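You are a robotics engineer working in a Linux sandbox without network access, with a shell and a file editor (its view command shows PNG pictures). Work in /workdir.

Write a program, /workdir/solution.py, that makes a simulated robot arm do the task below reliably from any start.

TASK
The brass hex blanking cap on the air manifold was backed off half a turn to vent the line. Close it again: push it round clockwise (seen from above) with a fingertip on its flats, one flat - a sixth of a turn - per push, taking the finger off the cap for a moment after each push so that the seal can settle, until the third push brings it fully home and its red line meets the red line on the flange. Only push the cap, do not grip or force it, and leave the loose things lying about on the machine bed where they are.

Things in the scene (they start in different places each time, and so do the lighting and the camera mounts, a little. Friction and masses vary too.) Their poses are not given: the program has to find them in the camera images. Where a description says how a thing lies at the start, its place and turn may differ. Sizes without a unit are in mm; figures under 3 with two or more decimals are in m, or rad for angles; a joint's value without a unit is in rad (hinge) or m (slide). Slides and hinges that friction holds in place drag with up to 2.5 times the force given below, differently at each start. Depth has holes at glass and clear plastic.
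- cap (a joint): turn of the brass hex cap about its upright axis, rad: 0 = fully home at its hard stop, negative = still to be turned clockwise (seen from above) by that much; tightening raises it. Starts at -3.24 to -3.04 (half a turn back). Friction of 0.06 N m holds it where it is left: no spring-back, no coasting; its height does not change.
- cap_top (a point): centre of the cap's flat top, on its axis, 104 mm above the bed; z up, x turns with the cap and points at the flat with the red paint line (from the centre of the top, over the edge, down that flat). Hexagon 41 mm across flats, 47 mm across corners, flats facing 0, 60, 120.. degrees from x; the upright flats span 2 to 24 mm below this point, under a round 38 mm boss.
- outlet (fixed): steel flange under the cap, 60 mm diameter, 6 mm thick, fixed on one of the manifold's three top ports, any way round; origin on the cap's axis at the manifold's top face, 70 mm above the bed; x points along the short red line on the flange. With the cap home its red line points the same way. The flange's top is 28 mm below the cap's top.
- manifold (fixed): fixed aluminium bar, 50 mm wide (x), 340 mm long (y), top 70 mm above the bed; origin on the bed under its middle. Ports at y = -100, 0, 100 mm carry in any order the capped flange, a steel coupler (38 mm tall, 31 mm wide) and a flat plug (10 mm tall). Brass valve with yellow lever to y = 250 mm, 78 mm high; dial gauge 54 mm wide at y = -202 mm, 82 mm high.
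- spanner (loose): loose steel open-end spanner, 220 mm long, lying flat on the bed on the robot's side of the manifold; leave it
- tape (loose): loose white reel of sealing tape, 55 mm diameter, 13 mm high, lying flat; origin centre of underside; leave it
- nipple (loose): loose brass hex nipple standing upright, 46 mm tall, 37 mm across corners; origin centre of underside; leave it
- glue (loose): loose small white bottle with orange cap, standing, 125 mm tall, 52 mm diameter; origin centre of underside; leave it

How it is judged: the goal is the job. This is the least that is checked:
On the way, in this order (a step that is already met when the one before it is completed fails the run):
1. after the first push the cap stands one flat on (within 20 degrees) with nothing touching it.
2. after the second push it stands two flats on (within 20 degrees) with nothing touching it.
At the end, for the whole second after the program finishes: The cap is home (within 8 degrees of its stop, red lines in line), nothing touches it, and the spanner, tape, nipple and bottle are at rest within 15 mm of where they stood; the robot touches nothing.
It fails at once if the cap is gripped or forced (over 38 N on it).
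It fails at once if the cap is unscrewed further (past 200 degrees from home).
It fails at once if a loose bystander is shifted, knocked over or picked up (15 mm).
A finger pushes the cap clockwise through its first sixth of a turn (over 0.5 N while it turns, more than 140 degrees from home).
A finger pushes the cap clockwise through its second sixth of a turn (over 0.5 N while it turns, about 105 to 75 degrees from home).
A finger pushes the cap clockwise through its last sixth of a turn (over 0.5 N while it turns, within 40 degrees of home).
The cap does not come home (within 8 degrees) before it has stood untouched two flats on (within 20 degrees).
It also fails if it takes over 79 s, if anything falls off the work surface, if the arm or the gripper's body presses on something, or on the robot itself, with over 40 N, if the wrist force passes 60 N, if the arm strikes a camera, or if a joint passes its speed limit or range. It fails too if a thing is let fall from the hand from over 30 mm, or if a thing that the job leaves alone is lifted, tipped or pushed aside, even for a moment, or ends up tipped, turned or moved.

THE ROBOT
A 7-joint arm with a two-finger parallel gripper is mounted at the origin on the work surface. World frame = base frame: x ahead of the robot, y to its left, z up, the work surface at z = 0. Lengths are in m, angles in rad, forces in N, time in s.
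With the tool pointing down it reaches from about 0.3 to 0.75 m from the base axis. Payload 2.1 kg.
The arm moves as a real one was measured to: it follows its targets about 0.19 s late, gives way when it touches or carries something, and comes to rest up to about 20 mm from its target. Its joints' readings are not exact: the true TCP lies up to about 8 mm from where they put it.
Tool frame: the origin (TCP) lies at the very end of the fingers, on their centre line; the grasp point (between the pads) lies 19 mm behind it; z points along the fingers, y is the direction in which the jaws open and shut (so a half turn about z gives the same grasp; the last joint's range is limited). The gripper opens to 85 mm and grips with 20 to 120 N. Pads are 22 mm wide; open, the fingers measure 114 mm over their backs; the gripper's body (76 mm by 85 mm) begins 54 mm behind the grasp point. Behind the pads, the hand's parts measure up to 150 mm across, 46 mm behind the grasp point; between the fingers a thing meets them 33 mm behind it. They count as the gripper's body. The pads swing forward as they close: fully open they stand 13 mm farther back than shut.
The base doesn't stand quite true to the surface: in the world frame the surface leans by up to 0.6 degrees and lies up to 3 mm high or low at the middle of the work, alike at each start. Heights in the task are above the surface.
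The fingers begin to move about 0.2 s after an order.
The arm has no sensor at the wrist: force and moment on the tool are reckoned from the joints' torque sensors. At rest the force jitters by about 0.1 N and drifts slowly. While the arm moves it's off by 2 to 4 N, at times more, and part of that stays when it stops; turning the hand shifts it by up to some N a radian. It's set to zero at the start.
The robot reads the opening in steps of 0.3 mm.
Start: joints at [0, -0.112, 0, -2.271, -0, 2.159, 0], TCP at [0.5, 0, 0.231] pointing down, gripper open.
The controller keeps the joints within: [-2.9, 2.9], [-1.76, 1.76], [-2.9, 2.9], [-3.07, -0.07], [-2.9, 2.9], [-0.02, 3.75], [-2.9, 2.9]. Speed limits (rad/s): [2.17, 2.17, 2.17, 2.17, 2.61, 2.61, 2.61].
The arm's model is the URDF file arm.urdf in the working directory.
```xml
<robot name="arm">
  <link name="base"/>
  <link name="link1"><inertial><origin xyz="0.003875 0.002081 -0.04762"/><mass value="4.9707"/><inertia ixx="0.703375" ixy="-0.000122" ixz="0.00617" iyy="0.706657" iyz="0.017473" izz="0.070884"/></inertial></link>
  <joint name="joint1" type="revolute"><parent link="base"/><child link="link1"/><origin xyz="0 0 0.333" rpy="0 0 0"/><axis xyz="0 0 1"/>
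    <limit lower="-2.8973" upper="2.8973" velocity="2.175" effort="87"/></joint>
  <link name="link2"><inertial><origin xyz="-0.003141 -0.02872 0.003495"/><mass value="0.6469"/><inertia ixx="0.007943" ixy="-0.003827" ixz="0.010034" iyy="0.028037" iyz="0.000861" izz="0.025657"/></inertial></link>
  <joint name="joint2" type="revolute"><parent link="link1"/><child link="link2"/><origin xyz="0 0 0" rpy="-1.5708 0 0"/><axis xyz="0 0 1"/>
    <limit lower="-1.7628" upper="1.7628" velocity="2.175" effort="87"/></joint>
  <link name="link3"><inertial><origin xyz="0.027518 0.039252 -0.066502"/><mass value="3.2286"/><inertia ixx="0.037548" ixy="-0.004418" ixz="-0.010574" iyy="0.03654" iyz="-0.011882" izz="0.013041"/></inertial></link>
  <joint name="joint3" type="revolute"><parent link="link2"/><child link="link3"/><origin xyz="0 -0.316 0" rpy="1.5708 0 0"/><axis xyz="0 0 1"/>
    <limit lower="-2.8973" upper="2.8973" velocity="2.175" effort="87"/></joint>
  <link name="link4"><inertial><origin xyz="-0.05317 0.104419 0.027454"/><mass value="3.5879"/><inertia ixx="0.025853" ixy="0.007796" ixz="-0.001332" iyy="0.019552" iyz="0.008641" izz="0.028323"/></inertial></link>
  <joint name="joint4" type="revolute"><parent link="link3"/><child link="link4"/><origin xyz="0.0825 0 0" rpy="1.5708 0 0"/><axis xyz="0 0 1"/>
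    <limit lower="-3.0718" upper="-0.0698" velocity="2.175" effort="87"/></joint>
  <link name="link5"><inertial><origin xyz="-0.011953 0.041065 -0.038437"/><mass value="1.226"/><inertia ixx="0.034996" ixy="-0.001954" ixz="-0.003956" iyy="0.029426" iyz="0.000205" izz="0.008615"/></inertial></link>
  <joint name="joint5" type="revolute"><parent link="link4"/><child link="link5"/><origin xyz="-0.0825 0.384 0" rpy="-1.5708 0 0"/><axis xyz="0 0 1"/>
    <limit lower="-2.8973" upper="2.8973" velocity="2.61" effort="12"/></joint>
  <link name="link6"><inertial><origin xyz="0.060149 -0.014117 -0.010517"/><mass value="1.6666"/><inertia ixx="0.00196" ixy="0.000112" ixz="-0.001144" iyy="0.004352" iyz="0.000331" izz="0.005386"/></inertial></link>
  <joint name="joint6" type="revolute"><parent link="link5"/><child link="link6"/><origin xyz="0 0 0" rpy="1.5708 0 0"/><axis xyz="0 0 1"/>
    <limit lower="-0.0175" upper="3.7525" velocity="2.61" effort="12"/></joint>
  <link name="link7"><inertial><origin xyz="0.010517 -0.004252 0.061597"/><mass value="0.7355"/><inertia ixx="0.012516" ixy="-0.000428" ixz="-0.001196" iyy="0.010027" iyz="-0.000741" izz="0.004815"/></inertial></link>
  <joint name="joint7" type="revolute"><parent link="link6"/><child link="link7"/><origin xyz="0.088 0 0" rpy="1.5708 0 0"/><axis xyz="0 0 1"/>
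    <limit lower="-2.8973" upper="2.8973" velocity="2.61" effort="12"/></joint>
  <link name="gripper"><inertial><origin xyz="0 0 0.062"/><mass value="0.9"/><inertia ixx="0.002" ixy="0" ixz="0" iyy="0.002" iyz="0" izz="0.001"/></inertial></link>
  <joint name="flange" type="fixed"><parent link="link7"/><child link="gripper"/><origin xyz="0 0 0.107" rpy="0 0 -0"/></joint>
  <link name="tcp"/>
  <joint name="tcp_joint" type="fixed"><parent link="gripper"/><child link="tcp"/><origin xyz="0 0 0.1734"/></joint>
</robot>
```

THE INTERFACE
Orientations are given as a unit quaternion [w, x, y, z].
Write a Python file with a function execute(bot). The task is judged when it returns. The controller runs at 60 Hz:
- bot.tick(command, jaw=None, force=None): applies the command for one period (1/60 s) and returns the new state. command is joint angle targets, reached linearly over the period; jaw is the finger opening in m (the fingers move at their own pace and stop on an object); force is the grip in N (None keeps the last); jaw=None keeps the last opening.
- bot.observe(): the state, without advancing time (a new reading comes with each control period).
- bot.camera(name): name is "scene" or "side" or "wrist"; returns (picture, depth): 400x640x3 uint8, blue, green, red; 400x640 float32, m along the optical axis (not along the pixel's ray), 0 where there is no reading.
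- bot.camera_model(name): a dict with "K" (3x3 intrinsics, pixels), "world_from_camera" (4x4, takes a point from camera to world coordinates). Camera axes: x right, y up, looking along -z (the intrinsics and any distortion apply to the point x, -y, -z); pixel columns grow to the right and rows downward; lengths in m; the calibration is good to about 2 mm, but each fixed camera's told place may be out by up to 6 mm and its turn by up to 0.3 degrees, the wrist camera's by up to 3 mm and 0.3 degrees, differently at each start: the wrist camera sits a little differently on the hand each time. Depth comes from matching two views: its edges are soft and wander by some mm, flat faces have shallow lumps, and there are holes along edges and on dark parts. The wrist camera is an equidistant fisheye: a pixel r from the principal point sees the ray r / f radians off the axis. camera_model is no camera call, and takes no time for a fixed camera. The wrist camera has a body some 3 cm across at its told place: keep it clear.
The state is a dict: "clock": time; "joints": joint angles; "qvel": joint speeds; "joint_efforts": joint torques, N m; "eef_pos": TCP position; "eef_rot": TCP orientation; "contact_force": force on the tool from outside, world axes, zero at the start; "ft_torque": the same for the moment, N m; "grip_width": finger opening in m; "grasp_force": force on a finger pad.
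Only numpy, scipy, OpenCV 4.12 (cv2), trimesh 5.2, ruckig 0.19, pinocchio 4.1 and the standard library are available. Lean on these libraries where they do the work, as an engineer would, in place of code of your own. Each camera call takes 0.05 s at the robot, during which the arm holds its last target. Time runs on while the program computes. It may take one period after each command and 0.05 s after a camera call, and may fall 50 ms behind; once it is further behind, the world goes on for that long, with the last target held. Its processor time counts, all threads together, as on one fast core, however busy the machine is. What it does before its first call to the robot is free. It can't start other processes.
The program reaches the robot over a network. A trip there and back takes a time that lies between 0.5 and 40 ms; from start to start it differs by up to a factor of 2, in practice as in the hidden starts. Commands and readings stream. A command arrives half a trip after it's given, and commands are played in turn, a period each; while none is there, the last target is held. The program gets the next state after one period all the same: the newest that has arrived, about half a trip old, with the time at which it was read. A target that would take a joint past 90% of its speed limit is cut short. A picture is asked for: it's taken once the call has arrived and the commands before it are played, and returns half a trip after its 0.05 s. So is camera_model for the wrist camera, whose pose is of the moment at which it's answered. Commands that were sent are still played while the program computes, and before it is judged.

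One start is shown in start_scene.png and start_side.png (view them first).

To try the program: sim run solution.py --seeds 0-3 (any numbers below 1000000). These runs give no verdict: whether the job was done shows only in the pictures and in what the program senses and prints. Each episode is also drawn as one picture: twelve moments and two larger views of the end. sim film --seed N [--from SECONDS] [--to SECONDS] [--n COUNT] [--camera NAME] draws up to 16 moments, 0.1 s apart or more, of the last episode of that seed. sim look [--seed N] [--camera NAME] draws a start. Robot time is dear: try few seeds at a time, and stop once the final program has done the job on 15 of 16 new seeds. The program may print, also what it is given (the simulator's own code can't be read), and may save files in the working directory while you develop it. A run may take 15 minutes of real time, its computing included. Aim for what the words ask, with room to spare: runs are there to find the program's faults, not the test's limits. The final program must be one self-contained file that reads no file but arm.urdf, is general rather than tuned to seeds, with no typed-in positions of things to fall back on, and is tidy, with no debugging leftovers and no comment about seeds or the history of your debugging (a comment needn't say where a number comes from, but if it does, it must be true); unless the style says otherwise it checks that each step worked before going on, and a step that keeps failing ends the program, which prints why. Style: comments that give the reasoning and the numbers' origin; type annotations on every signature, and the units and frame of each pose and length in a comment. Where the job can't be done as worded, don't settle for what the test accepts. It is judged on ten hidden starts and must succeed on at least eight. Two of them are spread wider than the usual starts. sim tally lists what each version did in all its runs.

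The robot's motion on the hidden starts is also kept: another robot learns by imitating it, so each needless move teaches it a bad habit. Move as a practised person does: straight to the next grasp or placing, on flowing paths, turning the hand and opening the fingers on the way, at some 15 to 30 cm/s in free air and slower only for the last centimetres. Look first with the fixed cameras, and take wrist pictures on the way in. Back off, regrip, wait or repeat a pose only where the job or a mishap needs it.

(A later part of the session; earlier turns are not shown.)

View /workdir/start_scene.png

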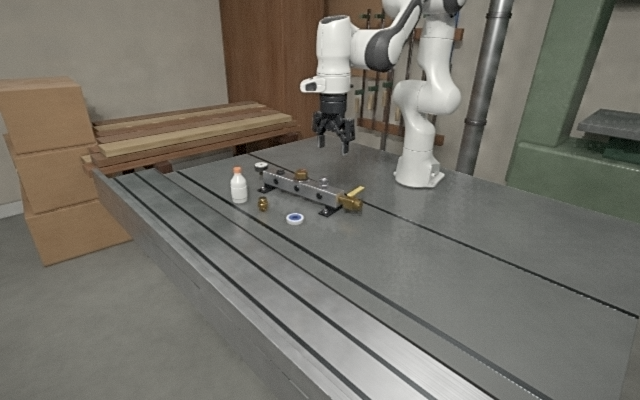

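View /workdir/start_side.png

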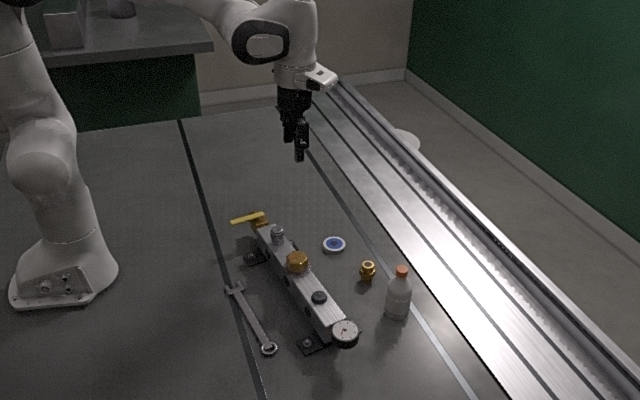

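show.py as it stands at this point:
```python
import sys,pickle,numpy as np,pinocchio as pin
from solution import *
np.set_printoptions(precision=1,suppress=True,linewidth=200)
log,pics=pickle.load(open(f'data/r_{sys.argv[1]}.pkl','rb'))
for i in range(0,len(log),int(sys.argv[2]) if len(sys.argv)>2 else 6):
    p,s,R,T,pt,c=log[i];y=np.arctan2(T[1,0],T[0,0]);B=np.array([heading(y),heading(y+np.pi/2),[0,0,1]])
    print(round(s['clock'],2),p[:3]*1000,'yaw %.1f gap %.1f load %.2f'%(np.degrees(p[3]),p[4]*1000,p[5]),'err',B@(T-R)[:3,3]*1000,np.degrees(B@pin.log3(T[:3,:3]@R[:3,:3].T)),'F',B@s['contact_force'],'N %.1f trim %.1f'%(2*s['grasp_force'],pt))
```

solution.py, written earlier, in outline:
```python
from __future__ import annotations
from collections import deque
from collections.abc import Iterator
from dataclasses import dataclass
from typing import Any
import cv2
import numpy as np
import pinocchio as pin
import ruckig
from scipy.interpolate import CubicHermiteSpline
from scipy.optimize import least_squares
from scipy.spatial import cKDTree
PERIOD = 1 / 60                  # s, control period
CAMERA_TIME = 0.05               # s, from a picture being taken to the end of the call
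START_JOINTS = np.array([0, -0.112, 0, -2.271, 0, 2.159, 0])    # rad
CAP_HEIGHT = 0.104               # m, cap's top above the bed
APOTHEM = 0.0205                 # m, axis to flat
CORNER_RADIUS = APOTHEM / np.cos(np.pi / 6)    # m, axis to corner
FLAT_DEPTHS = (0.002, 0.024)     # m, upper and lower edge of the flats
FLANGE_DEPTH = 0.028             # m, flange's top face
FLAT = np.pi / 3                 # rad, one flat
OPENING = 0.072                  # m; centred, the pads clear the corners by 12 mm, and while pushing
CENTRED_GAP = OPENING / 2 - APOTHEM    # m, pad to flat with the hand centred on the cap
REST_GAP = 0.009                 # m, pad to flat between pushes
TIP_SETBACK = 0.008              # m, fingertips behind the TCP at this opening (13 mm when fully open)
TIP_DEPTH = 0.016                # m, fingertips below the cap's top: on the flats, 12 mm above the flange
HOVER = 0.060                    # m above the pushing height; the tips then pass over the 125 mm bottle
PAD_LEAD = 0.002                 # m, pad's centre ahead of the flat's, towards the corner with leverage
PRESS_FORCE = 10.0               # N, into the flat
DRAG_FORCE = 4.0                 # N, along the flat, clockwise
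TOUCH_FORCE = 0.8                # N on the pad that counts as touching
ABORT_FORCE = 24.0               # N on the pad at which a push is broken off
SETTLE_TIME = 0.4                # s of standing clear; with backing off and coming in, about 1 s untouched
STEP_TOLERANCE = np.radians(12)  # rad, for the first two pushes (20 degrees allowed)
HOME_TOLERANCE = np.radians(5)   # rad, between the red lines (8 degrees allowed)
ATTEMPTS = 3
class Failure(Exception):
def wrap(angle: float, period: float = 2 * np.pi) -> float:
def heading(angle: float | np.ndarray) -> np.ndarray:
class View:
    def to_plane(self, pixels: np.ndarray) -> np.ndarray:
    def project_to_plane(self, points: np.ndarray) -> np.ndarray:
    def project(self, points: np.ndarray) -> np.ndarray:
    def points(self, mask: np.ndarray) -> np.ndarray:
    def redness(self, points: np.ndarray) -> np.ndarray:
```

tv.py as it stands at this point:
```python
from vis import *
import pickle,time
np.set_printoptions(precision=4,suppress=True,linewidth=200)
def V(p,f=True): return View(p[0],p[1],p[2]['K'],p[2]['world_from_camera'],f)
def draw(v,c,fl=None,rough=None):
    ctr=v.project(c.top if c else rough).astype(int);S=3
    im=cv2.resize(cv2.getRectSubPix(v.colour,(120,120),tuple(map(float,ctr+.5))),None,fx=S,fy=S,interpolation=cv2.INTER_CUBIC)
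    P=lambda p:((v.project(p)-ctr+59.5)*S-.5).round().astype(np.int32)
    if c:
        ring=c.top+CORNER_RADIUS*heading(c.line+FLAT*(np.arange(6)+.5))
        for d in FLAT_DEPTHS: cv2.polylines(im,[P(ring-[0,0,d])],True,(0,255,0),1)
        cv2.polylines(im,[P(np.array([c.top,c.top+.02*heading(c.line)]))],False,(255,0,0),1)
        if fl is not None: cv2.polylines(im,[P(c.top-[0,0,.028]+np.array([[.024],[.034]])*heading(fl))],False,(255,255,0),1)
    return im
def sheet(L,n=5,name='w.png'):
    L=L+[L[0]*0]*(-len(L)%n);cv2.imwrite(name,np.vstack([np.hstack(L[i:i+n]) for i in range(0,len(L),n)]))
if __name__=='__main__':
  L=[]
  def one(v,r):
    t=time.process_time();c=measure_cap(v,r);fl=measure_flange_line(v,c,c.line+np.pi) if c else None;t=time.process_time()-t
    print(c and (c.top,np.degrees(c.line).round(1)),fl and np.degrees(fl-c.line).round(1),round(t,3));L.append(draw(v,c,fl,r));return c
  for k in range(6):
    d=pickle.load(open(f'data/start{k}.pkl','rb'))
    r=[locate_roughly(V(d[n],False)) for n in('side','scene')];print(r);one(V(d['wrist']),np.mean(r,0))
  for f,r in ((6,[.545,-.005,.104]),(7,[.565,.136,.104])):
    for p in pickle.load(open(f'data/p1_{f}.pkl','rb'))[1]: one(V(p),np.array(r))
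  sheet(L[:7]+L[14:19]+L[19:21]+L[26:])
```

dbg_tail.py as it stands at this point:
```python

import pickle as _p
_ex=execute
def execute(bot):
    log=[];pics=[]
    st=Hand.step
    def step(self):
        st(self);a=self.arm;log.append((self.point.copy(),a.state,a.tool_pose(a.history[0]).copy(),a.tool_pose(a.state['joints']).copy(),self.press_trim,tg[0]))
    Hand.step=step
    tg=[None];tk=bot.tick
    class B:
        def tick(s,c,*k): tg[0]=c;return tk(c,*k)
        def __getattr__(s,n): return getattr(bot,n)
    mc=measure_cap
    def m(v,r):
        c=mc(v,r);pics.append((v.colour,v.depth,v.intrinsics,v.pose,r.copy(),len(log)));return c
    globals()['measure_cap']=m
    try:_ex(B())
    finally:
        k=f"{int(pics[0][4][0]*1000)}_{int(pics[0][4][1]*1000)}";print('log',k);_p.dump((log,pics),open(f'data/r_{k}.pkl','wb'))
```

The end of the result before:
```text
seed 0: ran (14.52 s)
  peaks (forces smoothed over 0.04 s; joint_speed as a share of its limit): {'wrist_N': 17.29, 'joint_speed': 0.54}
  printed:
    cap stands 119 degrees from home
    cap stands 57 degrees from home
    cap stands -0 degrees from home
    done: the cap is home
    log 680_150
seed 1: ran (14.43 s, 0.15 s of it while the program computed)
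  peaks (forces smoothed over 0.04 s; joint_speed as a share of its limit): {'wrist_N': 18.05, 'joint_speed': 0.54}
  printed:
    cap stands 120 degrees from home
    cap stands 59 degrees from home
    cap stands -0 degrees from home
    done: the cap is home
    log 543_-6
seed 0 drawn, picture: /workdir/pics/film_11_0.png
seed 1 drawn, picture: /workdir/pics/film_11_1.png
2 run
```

```bash
cd /workdir; python show.py 680_150; cat > sheet.py <<'E'
import sys,pickle,time,numpy as np,cv2
import solution as S
from solution import *
src=open('tv.py').read();exec(src[src.index('def draw'):src.index('if __name__')])
L=[]
for k in sys.argv[1:]:
    log,pics=pickle.load(open(f'data/r_{k}.pkl','rb'));st=None;out=[]
    for p in pics:
        v=View(*p[:4],True);t=time.process_time();c=measure_cap(v,p[4])
        if c and st is None: st=c.line
        fl=measure_flange_line(v,c,st-np.pi) if c else None;t=time.process_time()-t
        out.append('FAIL' if c is None else '%.1f/%s z%.1f (%dms)'%(np.degrees(st-c.line)%360 if c.line!=st else 0,'-' if fl is None else '%.1f'%np.degrees(st-fl),c.top[2]*1000,t*1000));L.append(draw(v,c,fl,p[4]))
    print(k,' | '.join(out),'maxN %.1f'%max(2*l[1]['grasp_force'] for l in log))
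sheet([cv2.resize(l,(240,240),interpolation=cv2.INTER_AREA) for l in L] if len(L)>16 else L,8 if len(L)>16 else 4)
E
python sheet.py 680_150 543_-6
```

View /workdir/w.png

View /workdir/pics/film_11_0.png

```text
0.13 [497.4   0.  251.3] yaw 0.0 gap 15.5 load 0.00 err [0. 0. 0.] [ 0. -0.  0.] F [-0.2 -0.2  0.1] N 0.0 trim 0.0
0.23 [498.3   0.7 250.9] yaw 0.4 gap 15.5 load 0.00 err [-0.2 -0.1  0.1] [-0.   0.5 -0.1] F [-0.1 -0.  -0.1] N 0.0 trim 0.0
0.33 [502.7   4.3 248.8] yaw 2.4 gap 15.5 load 0.00 err [-1.2 -1.5  0.7] [ 0.   0.3 -0.6] F [-0.9 -1.4  0.7] N 0.0 trim 0.0
0.43 [512.2  12.1 244.3] yaw 6.7 gap 15.5 load 0.00 err [-4.3 -2.4  0.6] [ 0.   0.1 -1.1] F [-1.9 -1.9  0.3] N 0.0 trim 0.0
0.53 [526.4  23.8 237.5] yaw 13.0 gap 15.5 load 0.00 err [-7.3 -1.1  0.6] [ 0.   0.2 -1.1] F [-2.8 -0.6 -0.5] N 0.0 trim 0.0
0.63 [542.8  37.2 229.7] yaw 20.4 gap 15.5 load 0.00 err [-6.4  0.9  1.3] [ 0.   0.2 -0.8] F [-2.   0.1 -0.5] N 0.0 trim 0.0
0.73 [559.3  50.8 221.8] yaw 27.9 gap 15.5 load 0.00 err [-3.2  1.2  1.4] [ 0.   0.1 -0.5] F [-1.1  1.5 -1.2] N 0.0 trim 0.0
0.83 [575.9  64.3 213.9] yaw 35.3 gap 15.5 load 0.00 err [-2.5  0.1  0.5] [ 0.1  0.2 -0.5] F [-2.2  1.9  1.1] N 0.0 trim 0.0
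0.93 [592.4  77.9 206. ] yaw 42.8 gap 15.5 load 0.00 err [-3.3 -0.4 -0.4] [ 0.1  0.2 -0.6] F [-2.9  1.1 -1. ] N 0.0 trim 0.0
1.03 [609.   91.5 198.1] yaw 50.2 gap 15.5 load 0.00 err [-3.2 -0.   0. ] [ 0.1  0.1 -0.5] F [-2.4  1.8  0. ] N 0.0 trim 0.0
1.13 [625.5 105.  190.2] yaw 57.7 gap 15.5 load 0.00 err [-1.6  0.5  1.2] [-0.1 -0.2 -0.5] F [-2.6  2.5 -0.8] N 0.0 trim 0.0
1.23 [642.1 118.6 182.4] yaw 65.1 gap 15.5 load 0.00 err [-0.9  1.7  1.8] [-0.1 -0.1 -0.4] F [-3.4  2.4 -0.6] N 0.0 trim 0.0
1.33 [657.9 131.6 174.8] yaw 72.2 gap 15.5 load 0.00 err [-1.   2.5  1.4] [ 0.   0.  -0.3] F [-3.5  4.4  0.7] N 0.0 trim 0.0
1.49 [670.3 141.8 168.9] yaw 77.8 gap 15.5 load 0.00 err [ 6.7 -5.6 -3.5] [-0.1 -0.   3.3] F [-2.2  3.6 -1.1] N 0.0 trim 0.0
1.59 [678.8 148.8 164.3] yaw 81.5 gap 15.5 load 0.00 err [ 3.7 -5.6 -2.8] [-0.2 -0.1  1.6] F [-2.   3.8 -0.4] N 0.0 trim 0.0
1.69 [685.  153.4 157.5] yaw 84.6 gap 15.5 load 0.00 err [-1.1 -1.8 -0.2] [-0.1 -0.  -0.6] F [-2.7  4.8 -0.3] N 0.0 trim 0.0
1.79 [687.  154.3 145.7] yaw 88.5 gap 15.5 load 0.00 err [-1.9  0.8  3.6] [ 0.1  0.  -0.8] F [-2.   3.9  0.7] N 0.0 trim 0.0
1.89 [687.1 154.3 131.6] yaw 93.2 gap 15.5 load 0.00 err [-0.4  0.5  4.5] [ 0.1  0.  -0.5] F [-2.1  3.8  0.5] N 0.0 trim 0.0
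1.99 [687.1 154.3 119.1] yaw 97.5 gap 15.5 load 0.00 err [ 1.2 -1.2  0.9] [-0.2 -0.   0. ] F [-1.3  3.9 -1.1] N 0.0 trim 0.0
2.09 [687.1 154.3 111.8] yaw 100.0 gap 15.5 load 0.00 err [ 1.2 -1.3 -3.8] [-0.1 -0.   0.6] F [-2.   5.4 -3.2] N 0.0 trim 0.0
2.19 [687.1 154.3 109.7] yaw 100.7 gap 15.0 load 0.00 err [ 1.2 -0.7 -5.1] [0.1 0.  0.9] F [-1.7  5.7 -3.6] N 0.0 trim 0.0
2.29 [687.1 154.3 109.6] yaw 100.7 gap 12.5 load 0.00 err [ 1.2 -0.9 -2.3] [-0.1 -0.   0.7] F [-0.9  6.1 -2.3] N 0.0 trim 0.0
2.39 [687.1 154.3 109.6] yaw 100.7 gap 9.5 load 0.00 err [ 1.3 -0.3  1.2] [-0.2 -0.   0.4] F [-1.7  6.  -2.7] N 0.0 trim 0.0
2.49 [687.1 154.3 109.6] yaw 100.7 gap 6.5 load 0.00 err [1.4 0.9 2.6] [-0.1 -0.   0.3] F [-2.   6.3 -2.5] N 0.0 trim 0.0
2.59 [687.1 154.3 109.6] yaw 100.7 gap 3.5 load 0.00 err [1.4 1.1 1.4] [-0.1 -0.   0.3] F [-1.8  6.  -1.9] N 0.0 trim 0.0
2.69 [687.1 154.3 109.6] yaw 100.7 gap 0.5 load 0.00 err [ 1.2  0.8 -1. ] [-0.1 -0.   0.3] F [-2.   5.9 -1.9] N 0.0 trim 0.0
2.79 [687.3 154.3 109.6] yaw 100.7 gap -1.9 load 0.02 err [ 1.   2.7 -2. ] [0.4 0.  0.3] F [-1.5  8.9 -1.3] N 3.4 trim 0.0
2.89 [684.4 153.7 109.6] yaw 100.7 gap -2.8 load 0.28 err [ 1.   3.8 -2.3] [0.8 0.  0.3] F [-2.1 10.8 -1.3] N 5.2 trim 0.0
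2.99 [682.4 153.4 109.6] yaw 100.7 gap -1.4 load 0.73 err [ 1.   0.1 -2.2] [0.8 0.  0.3] F [-1.9 12.7 -0.8] N 7.4 trim 0.0
3.09 [683.5 153.6 109.6] yaw 100.7 gap -0.1 load 0.98 err [ 1.2 -2.8 -1.8] [ 0.3 -0.   0.3] F [-3.5 13.2 -1.8] N 7.9 trim 0.1
3.19 [685.6 154.  109.6] yaw 100.1 gap -0.0 load 1.00 err [ 1.3 -1.8 -1.3] [-0.4 -0.   0.4] F [-4.8 12.8 -4.3] N 7.1 trim 0.6
3.29 [686.3 154.1 109.6] yaw 97.8 gap -0.0 load 1.00 err [ 1.4 -0.1 -1.1] [-0.4 -0.   1. ] F [-6.1 11.8 -5.9] N 6.2 trim 1.4
3.39 [686.3 154.1 109.6] yaw 93.1 gap -0.0 load 1.00 err [ 0.7 -0.1 -0.9] [-0.4  0.   1.4] F [-4.3 14.4 -5.2] N 8.7 trim 1.9
3.49 [686.4 154.1 109.6] yaw 86.4 gap -0.0 load 1.00 err [ 0.8 -0.4 -1. ] [-0.2  0.   1.4] F [-4.9 16.1 -4.1] N 9.7 trim 2.1
3.59 [686.8 154.  109.6] yaw 79.0 gap -0.0 load 1.00 err [ 0.5 -0.6 -1. ] [-0.2 -0.   0.9] F [-3.8 14.5 -5.7] N 8.7 trim 2.2
3.69 [687.3 153.9 109.6] yaw 71.6 gap -0.0 load 1.00 err [ 0.4 -0.8 -1. ] [-0.2 -0.   0.5] F [-5.2 16.3 -5. ] N 11.1 trim 2.3
3.79 [687.9 153.6 109.6] yaw 64.1 gap -0.0 load 1.00 err [ 0.5 -0.8 -1.2] [-0.1 -0.   0.6] F [-7.2 18.2 -1.5] N 13.9 trim 1.7
3.89 [688.3 153.4 109.6] yaw 56.7 gap -0.0 load 1.00 err [ 0.5 -0.6 -1.2] [-0.1 -0.   0.6] F [-7.3 17.1 -1.2] N 13.5 trim 0.9
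3.99 [688.7 153.1 109.6] yaw 49.7 gap -0.0 load 1.00 err [ 0.3 -0.5 -1.3] [-0.   0.   0.5] F [-6.6 16.5 -1.1] N 12.3 trim 0.3
4.09 [689.  152.8 109.6] yaw 44.5 gap -0.0 load 1.00 err [ 0.1 -0.5 -1.3] [ 0.   0.1 -0.1] F [-6.  15.4 -1.7] N 11.4 trim -0.1
4.19 [689.2 152.5 109.6] yaw 41.6 gap -0.0 load 1.00 err [-0.1 -0.4 -1.4] [ 0.1  0.2 -0.6] F [-6.2 14.2 -1.8] N 10.9 trim -0.3
4.29 [689.4 152.4 109.6] yaw 40.7 gap -0.0 load 1.00 err [-0.  -0.2 -1.4] [ 0.1  0.2 -0.6] F [-6.  13.7 -1.8] N 10.9 trim -0.5
4.39 [689.4 152.3 109.6] yaw 40.7 gap -0.0 load 1.00 err [ 0.   0.  -1.4] [ 0.1  0.2 -0.4] F [-6.  13.4 -1.9] N 10.8 trim -0.6
4.49 [689.4 152.3 109.6] yaw 40.7 gap -0.0 load 0.84 err [ 0.   0.  -1.4] [ 0.1  0.2 -0.3] F [-4.6 13.4 -2.8] N 10.6 trim -0.7
4.59 [689.4 152.4 109.6] yaw 40.7 gap -0.0 load 0.42 err [ 0.1  0.1 -1.4] [ 0.1  0.2 -0.3] F [-4.7 11.8 -2.6] N 9.1 trim -0.7
4.69 [689.3 152.5 109.6] yaw 40.7 gap 0.0 load 0.06 err [ 0.1  0.4 -1.6] [ 0.1  0.2 -0.3] F [-4.6  8.3 -0.9] N 5.6 trim -0.7
4.79 [689.2 152.6 109.6] yaw 40.7 gap 0.8 load 0.00 err [ 0.   0.3 -1.7] [ 0.1  0.2 -0.2] F [-3.4  5.1 -1.1] N 2.6 trim -0.7
4.89 [689.2 152.6 109.6] yaw 40.7 gap 4.0 load 0.00 err [ 0.8 -1.4 -1.3] [ 0.1  0.1 -0.2] F [-1.6  2.2 -1.4] N 0.0 trim -0.7
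4.99 [689.2 152.6 109.6] yaw 40.7 gap 7.6 load 0.00 err [ 2.6 -3.5  0.2] [-0.2 -0.3 -0. ] F [-2.   1.8 -1.1] N 0.0 trim -0.7
5.09 [689.2 152.6 109.6] yaw 40.7 gap 9.0 load 0.00 err [ 2.  -2.5  1. ] [-0.1 -0.3  0.1] F [-2.1  2.3 -1.1] N 0.0 trim -0.7
5.19 [689.2 152.6 109.6] yaw 40.7 gap 9.0 load 0.00 err [ 1.2 -1.4  1.1] [-0.1 -0.2  0.1] F [-2.8  2.  -0.7] N 0.0 trim -0.7
5.29 [689.2 152.6 109.6] yaw 40.7 gap 9.0 load 0.00 err [ 1.2 -1.4  1.1] [-0.1 -0.2  0.1] F [-2.6  1.9 -0.5] N 0.0 trim -0.7
5.45 [689.2 152.6 109.6] yaw 40.7 gap 9.0 load 0.00 err [ 1.2 -1.4  1.1] [-0.1 -0.2  0.1] F [-2.4  1.9 -0.5] N 0.0 trim -0.7
5.55 [689.2 152.6 109.6] yaw 40.7 gap 9.0 load 0.00 err [ 1.2 -1.4  1.1] [-0.1 -0.2  0.1] F [-2.5  1.7 -0.4] N 0.0 trim -0.7
5.65 [689.2 152.6 109.6] yaw 40.7 gap 8.9 load 0.00 err [ 1.2 -1.4  1.1] [-0.1 -0.2  0.1] F [-2.5  2.  -0.6] N 0.0 trim -0.7
5.75 [689.2 152.6 109.6] yaw 40.2 gap 7.4 load 0.00 err [ 1.2 -0.9  1.1] [-0.1 -0.2  0.3] F [-2.4  1.8 -0.8] N 0.0 trim -0.7
5.85 [689.2 152.6 109.6] yaw 39.9 gap 4.5 load 0.00 err [0.8 0.8 1.1] [-0.1 -0.2  0. ] F [-2.1  2.5 -1. ] N 0.0 trim -0.7
5.95 [689.2 152.6 109.6] yaw 39.9 gap 1.5 load 0.00 err [-0.1  1.2  1.2] [-0.1 -0.2 -0.3] F [-2.2  2.1 -1. ] N 0.0 trim -0.7
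6.05 [689.2 152.6 109.6] yaw 39.9 gap -1.5 load 0.00 err [-0.7  0.8  1.4] [-0.1 -0.2 -0.3] F [-2.4  2.8 -0.8] N 0.0 trim -0.7
6.15 [690.  151.6 109.6] yaw 39.9 gap -2.2 load 0.04 err [-0.7  3.3  1.3] [ 0.2  0.  -0.2] F [-2.4  5.6 -0.4] N 2.9 trim -0.7
6.25 [688.  154.  109.6] yaw 39.9 gap -2.7 load 0.35 err [-0.6  3.5  1.3] [ 0.2  0.2 -0. ] F [-3.8  7.   0.2] N 4.5 trim -0.7
6.35 [687.  155.2 109.6] yaw 39.9 gap -1.1 load 0.79 err [-0.6 -0.4  1.3] [ 0.2  0.2 -0. ] F [-4.5  7.1  0.3] N 4.4 trim -0.7
6.45 [687.9 154.1 109.6] yaw 39.9 gap -0.0 load 0.99 err [-0.3 -2.8  1.4] [ 0.2  0.1 -0. ] F [-6.6  9.2  0.7] N 6.5 trim -0.3
6.55 [689.1 152.6 109.6] yaw 39.1 gap -0.0 load 1.00 err [-0.3 -1.4  1.5] [ 0.1 -0.   0.2] F [-6.4 11.   0.2] N 8.3 trim 0.2
6.65 [689.5 152.2 109.6] yaw 36.4 gap -0.0 load 1.00 err [ 0.1 -0.1  1.5] [ 0.1 -0.   0.8] F [-7.3 12.9  1. ] N 10.1 trim 0.4
6.75 [689.5 152.2 109.6] yaw 31.3 gap -0.0 load 1.00 err [ 0.3 -0.2  1.5] [0.1 0.  1.2] F [-7.  14.3  1.6] N 11.1 trim 0.2
6.85 [689.6 152.  109.6] yaw 24.5 gap -0.0 load 1.00 err [-0.2 -0.5  1.5] [0.2 0.1 1.1] F [-6.1 13.5 -0.3] N 10.9 trim -0.0
6.95 [689.8 151.5 109.6] yaw 17.0 gap -0.0 load 1.00 err [-0.2 -0.6  1.5] [0.1 0.2 0.7] F [-7.4 12.4  2. ] N 10.0 trim -0.1
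7.05 [689.9 151.  109.6] yaw 9.6 gap -0.0 load 1.00 err [-0.2 -0.7  1.5] [0.1 0.1 0.4] F [-7.3 10.8  1.3] N 9.7 trim -0.1
7.15 [689.9 150.5 109.6] yaw 2.1 gap -0.0 load 1.00 err [-0.1 -0.6  1.5] [0.1 0.1 0.5] F [-7.1 11.   2.2] N 9.5 trim 0.0
7.25 [689.9 150.  109.6] yaw -5.3 gap -0.0 load 1.00 err [-0.  -0.6  1.5] [0.1 0.1 0.6] F [-5.7 10.6  1.1] N 9.2 trim 0.2
7.35 [689.8 149.5 109.6] yaw -11.9 gap -0.0 load 1.00 err [ 0.1 -0.6  1.4] [0.1 0.1 0.3] F [-5.1  9.5  2.1] N 8.9 trim 0.3
7.45 [689.7 149.  109.6] yaw -16.5 gap -0.0 load 1.00 err [ 0.1 -0.6  1.4] [ 0.1  0.1 -0.3] F [-4.2  9.1  1.6] N 9.2 trim 0.6
7.55 [689.6 148.6 109.6] yaw -18.8 gap -0.0 load 1.00 err [ 0.2 -0.4  1.4] [ 0.1  0.1 -0.7] F [-3.9 10.9  2.7] N 9.6 trim 0.7
7.65 [689.5 148.4 109.6] yaw -19.3 gap -0.0 load 1.00 err [ 0.5 -0.   1.4] [ 0.1  0.1 -0.6] F [-3.1 10.7  2.4] N 9.2 trim 0.8
7.75 [689.5 148.5 109.6] yaw -19.3 gap -0.0 load 0.98 err [0.5 0.1 1.4] [ 0.1  0.1 -0.5] F [-3.  11.   2.2] N 9.3 trim 1.0
7.85 [689.5 148.5 109.6] yaw -19.3 gap -0.0 load 0.72 err [ 0.5 -0.   1.4] [ 0.1  0.1 -0.4] F [-2.2 11.6  1.9] N 10.0 trim 1.0
7.95 [689.5 148.5 109.6] yaw -19.3 gap -0.0 load 0.27 err [0.4 0.3 1.4] [ 0.1  0.1 -0.3] F [-0.9  9.2  1.4] N 7.5 trim 1.0
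8.05 [689.7 148.9 109.6] yaw -19.3 gap 0.1 load 0.02 err [0.2 0.7 1.4] [ 0.1  0.  -0.3] F [1.8 4.2 0.2] N 2.6 trim 1.0
8.15 [689.7 148.9 109.6] yaw -19.3 gap 1.6 load 0.00 err [-0.   0.3  1.4] [ 0.1  0.  -0.3] F [ 2.8  1.4 -0.7] N 0.1 trim 1.0
8.25 [689.7 148.9 109.6] yaw -19.3 gap 5.3 load 0.00 err [-1.3 -1.   0. ] [ 0.   0.1 -0. ] F [ 2.2 -0.3 -0.3] N 0.0 trim 1.0
8.35 [689.7 148.9 109.6] yaw -19.3 gap 8.3 load 0.00 err [-2.8 -0.6 -1.7] [0.  0.1 0.2] F [ 1.3 -0.4 -0.1] N 0.0 trim 1.0
8.45 [689.7 148.9 109.6] yaw -19.3 gap 9.0 load 0.00 err [-2.1  1.2 -2.2] [ 0.1 -0.   0.2] F [0.8 0.7 0. ] N 0.0 trim 1.0
8.55 [689.7 148.9 109.6] yaw -19.3 gap 9.0 load 0.00 err [-0.6  1.  -1.5] [ 0.1 -0.1  0.1] F [ 0.9  0.2 -0.2] N 0.0 trim 1.0
8.65 [689.7 148.9 109.6] yaw -19.3 gap 9.0 load 0.00 err [ 0.2  0.1 -1.4] [ 0.1 -0.2  0. ] F [ 1.1 -0.1 -0.6] N 0.0 trim 1.0
8.81 [689.7 148.9 109.6] yaw -19.3 gap 9.0 load 0.00 err [ 0.2  0.1 -1.4] [ 0.1 -0.2  0. ] F [ 0.8  0.3 -0.3] N 0.0 trim 1.0
8.91 [689.7 148.9 109.6] yaw -19.3 gap 9.0 load 0.00 err [ 0.2  0.1 -1.4] [ 0.1 -0.2  0. ] F [ 0.8  0.3 -0.3] N 0.0 trim 1.0
9.01 [689.7 148.9 109.6] yaw -19.4 gap 8.7 load 0.00 err [ 0.2  0.1 -1.4] [ 0.1 -0.2  0.1] F [ 0.7  0.3 -0.4] N 0.0 trim 1.0
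9.11 [689.7 148.9 109.6] yaw -20.5 gap 6.5 load 0.00 err [ 0.4  1.1 -1.4] [ 0.1 -0.2  0.4] F [ 0.5  0.4 -0.4] N 0.0 trim 1.0
9.21 [689.7 148.9 109.6] yaw -21.9 gap 3.5 load 0.00 err [ 1.1  2.1 -1.5] [ 0.  -0.1  0.4] F [1.  0.4 0. ] N 0.0 trim 1.0
9.31 [689.7 148.9 109.6] yaw -22.4 gap 0.5 load 0.00 err [ 1.1  1.5 -2. ] [-0.  -0.  -0.3] F [1.3 0.4 0.4] N 0.0 trim 1.0
9.41 [689.7 148.9 109.6] yaw -22.4 gap -2.5 load 0.00 err [ 1.1  0.9 -2.4] [-0.  -0.  -0.5] F [ 0.5  4.9 -0.3] N 6.4 trim 1.0
9.51 [689.2 147.7 109.6] yaw -22.4 gap -2.5 load 0.07 err [ 1.3  4.  -2.4] [ 0.2 -0.3 -0.2] F [ 2.8  4.7 -3.3] N 4.0 trim 1.0
9.61 [690.4 150.7 109.6] yaw -22.4 gap -2.5 load 0.43 err [ 1.3  3.1 -2.4] [ 0.3 -0.4 -0.1] F [ 4.   5.2 -2.5] N 4.5 trim 1.0
9.71 [690.8 151.7 109.6] yaw -22.4 gap -0.8 load 0.85 err [ 1.5 -1.2 -2.4] [ 0.3 -0.4 -0.1] F [ 2.1  6.7 -3.6] N 6.2 trim 1.0
9.81 [690.1 150.  109.6] yaw -22.5 gap -0.0 load 1.00 err [ 1.6 -3.  -2.3] [ 0.2 -0.3 -0.2] F [-0.3  9.3 -2.7] N 9.0 trim 1.2
9.91 [689.4 148.3 109.6] yaw -23.5 gap -0.0 load 1.00 err [ 1.8 -1.1 -2.3] [ 0.1 -0.1  0.1] F [-1.9 11.  -2.7] N 10.8 trim 1.2
10.01 [689.3 148.1 109.6] yaw -26.6 gap -0.0 load 1.00 err [ 2.2  0.2 -2.4] [ 0.1 -0.1  0.9] F [-3.5  9.7  0.3] N 9.5 trim 1.2
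10.11 [689.4 148.2 109.6] yaw -32.0 gap -0.0 load 1.00 err [ 2.2 -0.3 -2.4] [ 0.  -0.   1.2] F [-3.4 13.1 -0.2] N 12.1 trim 1.1
10.21 [689.2 148.  109.6] yaw -39.1 gap -0.0 load 1.00 err [ 1.9 -0.7 -2.3] [-0.   0.1  1. ] F [-2.4 11.6 -1.1] N 10.8 trim 0.7
10.31 [688.9 147.7 109.6] yaw -46.5 gap -0.0 load 1.00 err [ 1.9 -0.8 -2.3] [-0.   0.1  0.6] F [-1.5 10.6 -0.7] N 10.0 trim 0.7
10.41 [688.5 147.3 109.6] yaw -54.0 gap -0.0 load 1.00 err [ 1.6 -0.8 -2.3] [-0.1  0.1  0.4] F [-1.5 10.6 -0.6] N 9.5 trim 0.7
10.51 [688.1 147.1 109.6] yaw -61.4 gap -0.0 load 1.00 err [ 1.6 -0.8 -2.3] [-0.1  0.1  0.5] F [-1.6 11.  -0.7] N 9.3 trim 0.8
10.61 [687.6 146.9 109.6] yaw -68.9 gap -0.0 load 1.00 err [ 1.5 -0.8 -2.2] [-0.2  0.1  0.6] F [-0.1 10.9 -0.4] N 9.1 trim 1.0
10.71 [687.1 146.7 109.6] yaw -76.3 gap -0.0 load 1.00 err [ 1.4 -0.8 -2.2] [-0.2  0.1  0.5] F [ 0.7 11.   0.2] N 8.9 trim 1.2
10.81 [686.6 146.6 109.6] yaw -83.3 gap -0.0 load 1.00 err [ 1.3 -0.8 -2.2] [-0.3  0.1  0.4] F [ 1.2 10.9  0.6] N 8.9 trim 1.4
10.91 [686.2 146.6 109.6] yaw -88.5 gap -0.0 load 1.00 err [-0.5 -0.  -2.2] [-0.2  0.1  0.1] F [ 0.4 14.  -2.1] N 11.5 trim 1.4
11.01 [686.4 146.6 109.6] yaw -91.4 gap -0.0 load 1.00 err [-2.2  0.6 -2.3] [ 0.   0.1 -0.3] F [-0.9 15.6 -4.3] N 12.8 trim 1.0
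11.11 [686.7 146.6 109.6] yaw -92.3 gap -0.0 load 1.00 err [-2.8  0.3 -2.2] [ 0.1  0.1 -0.3] F [-1.9 17.1 -7. ] N 14.7 trim 0.2
11.21 [686.9 146.6 109.6] yaw -92.3 gap -0.0 load 1.00 err [-2.8  0.  -2.2] [ 0.1  0.1 -0. ] F [-2.2 17.2 -7.3] N 14.6 trim -0.7
11.31 [686.9 146.6 109.6] yaw -92.3 gap -0.0 load 0.84 err [-2.8 -0.  -2.2] [ 0.1  0.1 -0. ] F [-1.7 16.4 -7.3] N 14.1 trim -1.2
11.41 [686.9 146.6 109.6] yaw -92.3 gap -0.0 load 0.42 err [-2.8  0.1 -2.1] [ 0.1  0.1 -0. ] F [-1.1 14.9 -7.2] N 12.4 trim -1.2
11.51 [687.1 146.6 109.6] yaw -92.3 gap 0.0 load 0.06 err [-2.9  0.3 -2. ] [ 0.2  0.1 -0. ] F [-0.5 11.9 -8.1] N 9.5 trim -1.2
11.61 [687.2 146.6 109.6] yaw -92.3 gap 0.8 load 0.00 err [-2.9  0.2 -1.7] [ 0.2  0.1 -0. ] F [ 2.   7.5 -6.3] N 5.5 trim -1.2
11.71 [687.2 146.6 109.6] yaw -92.3 gap 4.3 load 0.00 err [-1.4 -1.1 -0.5] [ 0.2  0.  -0.1] F [ 3.9  2.2 -1.6] N 0.0 trim -1.2
11.81 [687.2 146.6 109.6] yaw -92.3 gap 9.6 load 0.00 err [ 1.2 -3.5  2.5] [-0.1 -0.1 -0.3] F [ 4.3  2.1 -1.7] N 0.0 trim -1.2
11.91 [687.2 146.6 109.6] yaw -92.3 gap 13.9 load 0.00 err [ 1.7 -3.1  5. ] [ 0.  -0.1 -0.3] F [ 4.4  3.  -0.9] N 0.0 trim -1.2
12.01 [687.2 146.6 109.6] yaw -92.3 gap 15.4 load 0.00 err [ 0.7 -0.7  4.9] [ 0.2 -0.1 -0.2] F [ 4.5  3.5 -1.3] N 0.0 trim -1.2
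12.11 [687.2 146.6 109.6] yaw -92.3 gap 15.5 load 0.00 err [0.4 0.  2.2] [ 0.1 -0.1 -0.2] F [ 4.3  3.8 -0.8] N 0.0 trim -1.2
12.21 [687.2 146.6 109.6] yaw -92.3 gap 15.5 load 0.00 err [ 0.6 -0.7  0. ] [-0.  -0.1 -0.2] F [ 4.3  3.1 -1.5] N 0.0 trim -1.2
12.37 [687.1 146.6 109.7] yaw -92.3 gap 15.5 load 0.00 err [ 0.6 -0.7 -0. ] [-0.  -0.1 -0.2] F [ 4.1  3.6 -1. ] N 0.0 trim -1.2
12.47 [686.8 147.3 111.9] yaw -92.3 gap 15.5 load 0.00 err [ 0.9 -0.3 -0.5] [-0.  -0.1 -0.2] F [ 4.2  3.2 -1.7] N 0.0 trim -1.2
12.57 [686.8 147.4 119.4] yaw -92.3 gap 15.5 load 0.00 err [ 0.5  0.9 -1.5] [ 0.2 -0.1 -0.1] F [ 3.7  3.5 -3.1] N 0.0 trim -1.2
12.67 [686.8 147.4 132.2] yaw -92.3 gap 15.5 load 0.00 err [ 0.2  1.9 -1.1] [ 0.4 -0.  -0.1] F [ 4.   3.2 -3.2] N 0.0 trim -1.2
12.77 [686.8 147.4 147. ] yaw -92.3 gap 15.5 load 0.00 err [0.4 1.2 1. ] [ 0.2 -0.  -0.2] F [ 3.   3.6 -1.4] N 0.0 trim -1.2
12.87 [686.8 147.4 159.7] yaw -92.3 gap 15.5 load 0.00 err [0.7 0.1 3.1] [ 0.2 -0.1 -0.2] F [ 4.1  3.5 -0.2] N 0.0 trim -1.2
12.97 [686.8 147.4 167.1] yaw -92.3 gap 15.5 load 0.00 err [ 0.9 -0.7  3.6] [ 0.2 -0.1 -0.2] F [4.9 3.4 0.7] N 0.0 trim -1.2
13.07 [686.8 147.4 169.2] yaw -92.3 gap 15.5 load 0.00 err [ 0.9 -0.9  2. ] [ 0.1 -0.1 -0.2] F [ 4.4  4.5 -0.2] N 0.0 trim -1.2
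13.17 [686.8 147.4 169.3] yaw -92.3 gap 15.5 load 0.00 err [ 1.  -1.3  0.1] [ 0.  -0.1 -0.2] F [ 4.4  3.5 -0.5] N 0.0 trim -1.2
680_150 0.0/- z109.6 (35ms) | 60.8/- z109.2 (39ms) | 123.1/- z109.2 (41ms) | 181.5/181.1 z109.3 (38ms) maxN 14.8
543_-6 0.0/- z110.2 (38ms) | 60.0/- z109.5 (45ms) | 120.8/- z109.6 (44ms) | 187.5/187.0 z109.6 (43ms) maxN 14.3
```

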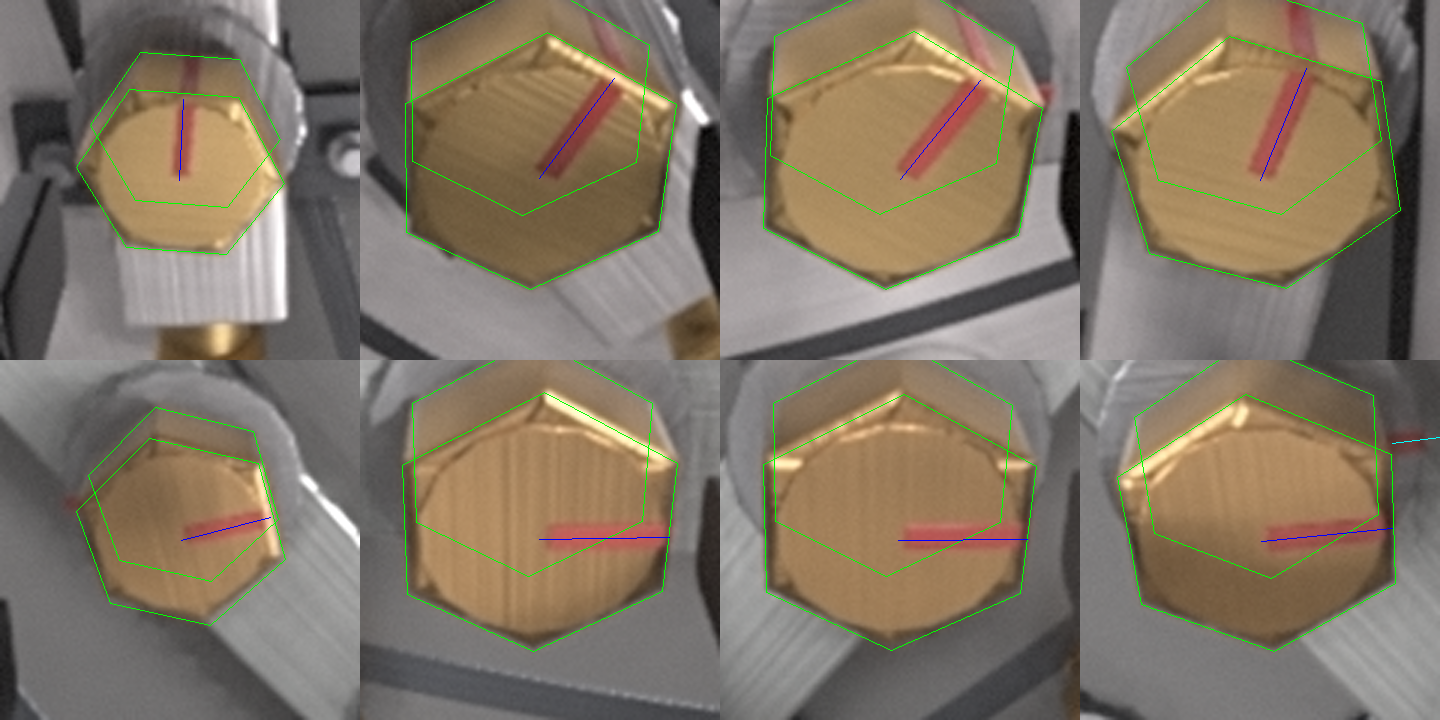

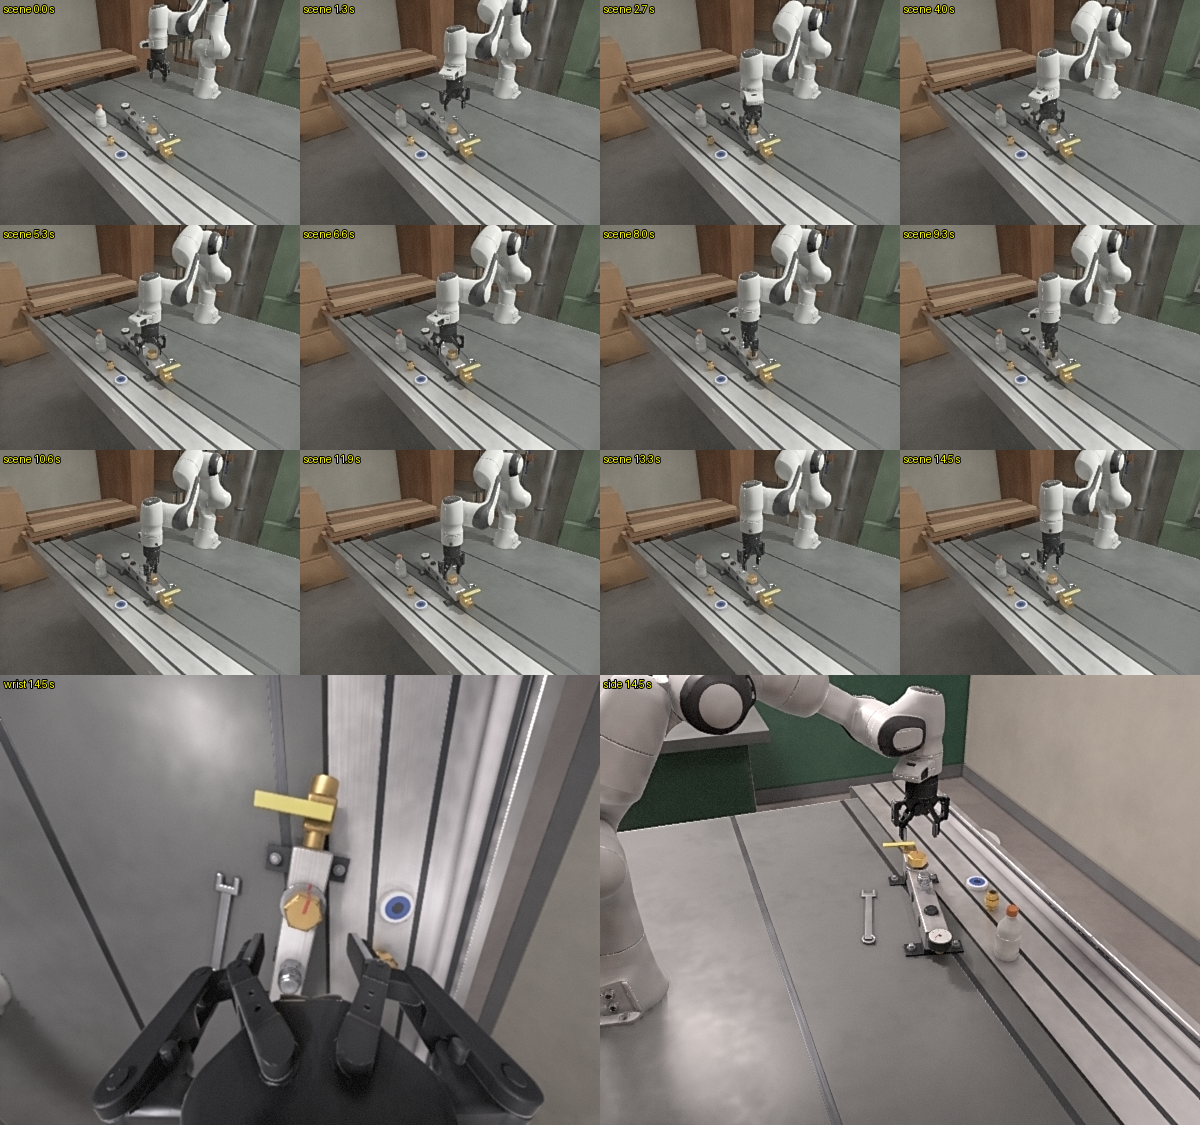

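```bash
cd /workdir; cat > tip.py <<'E'
import pickle,numpy as np,cv2
from solution import *
L=[]
for k in('680_150','543_-6'):
    log,pics=pickle.load(open(f'data/r_{k}.pkl','rb'));p=pics[3];v=View(*p[:4],True);T=log[p[5]-1][3]
    im=cv2.resize(cv2.convertScaleAbs(v.colour[180:340,200:460],alpha=1.5),None,fx=3,fy=3,interpolation=cv2.INTER_CUBIC)
    for y in(-.036,.036):
        P=np.array([[-.011,y,-.045],[-.011,y,-.008],[.011,y,-.008],[.011,y,-.045]])@T[:3,:3].T+T[:3,3]
        cv2.polylines(im,[((v.project(P)-[200,180]+.5)*3-.5).astype(np.int32)],True,(0,255,0))
    L.append(im)
    X=np.array([l[3][:3,3] for l in log]);t=np.array([l[1]['clock'] for l in log])
    print([(round(t[i],2),int(np.linalg.norm(X[i+3]-X[i])/(t[i+3]-t[i])*1000)) for i in range(0,140,4)])
    print('min tip depth',(log[200][0][2]-X[:,2].min()-.008)*1000)
cv2.imwrite('w.png',np.hstack(L))
E
python tip.py | sed 's/np.float64//g'
```

View /workdir/w.png

```text
[((0.13), 0), ((0.2), 0), ((0.27), 17), ((0.33), 52), ((0.4), 101), ((0.47), 156), ((0.53), 212), ((0.6), 249), ((0.67), 255), ((0.73), 241), ((0.8), 226), ((0.87), 222), ((0.93), 225), ((1.0), 234), ((1.07), 239), ((1.13), 230), ((1.2), 222), ((1.27), 221), ((1.33), 219), ((1.4), 183), ((1.52), 110), ((1.59), 49), ((1.66), 40), ((1.72), 62), ((1.79), 110), ((1.86), 154), ((1.92), 178), ((1.99), 166), ((2.06), 117), ((2.12), 49), ((2.19), 13), ((2.26), 47), ((2.33), 41), ((2.39), 26), ((2.46), 21)]
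min tip depth 20.498643336945626
[((0.13), 0), ((0.2), 0), ((0.27), 15), ((0.33), 29), ((0.4), 50), ((0.47), 73), ((0.53), 98), ((0.6), 112), ((0.67), 114), ((0.73), 108), ((0.8), 104), ((0.87), 102), ((0.93), 103), ((1.0), 104), ((1.07), 106), ((1.13), 105), ((1.2), 90), ((1.32), 57), ((1.39), 26), ((1.46), 28), ((1.52), 61), ((1.59), 112), ((1.66), 157), ((1.72), 181), ((1.79), 171), ((1.86), 126), ((1.92), 60), ((1.99), 3), ((2.06), 41), ((2.12), 50), ((2.19), 35), ((2.26), 22), ((2.33), 24), ((2.39), 30), ((2.46), 24)]
min tip depth 20.63658437361148
```

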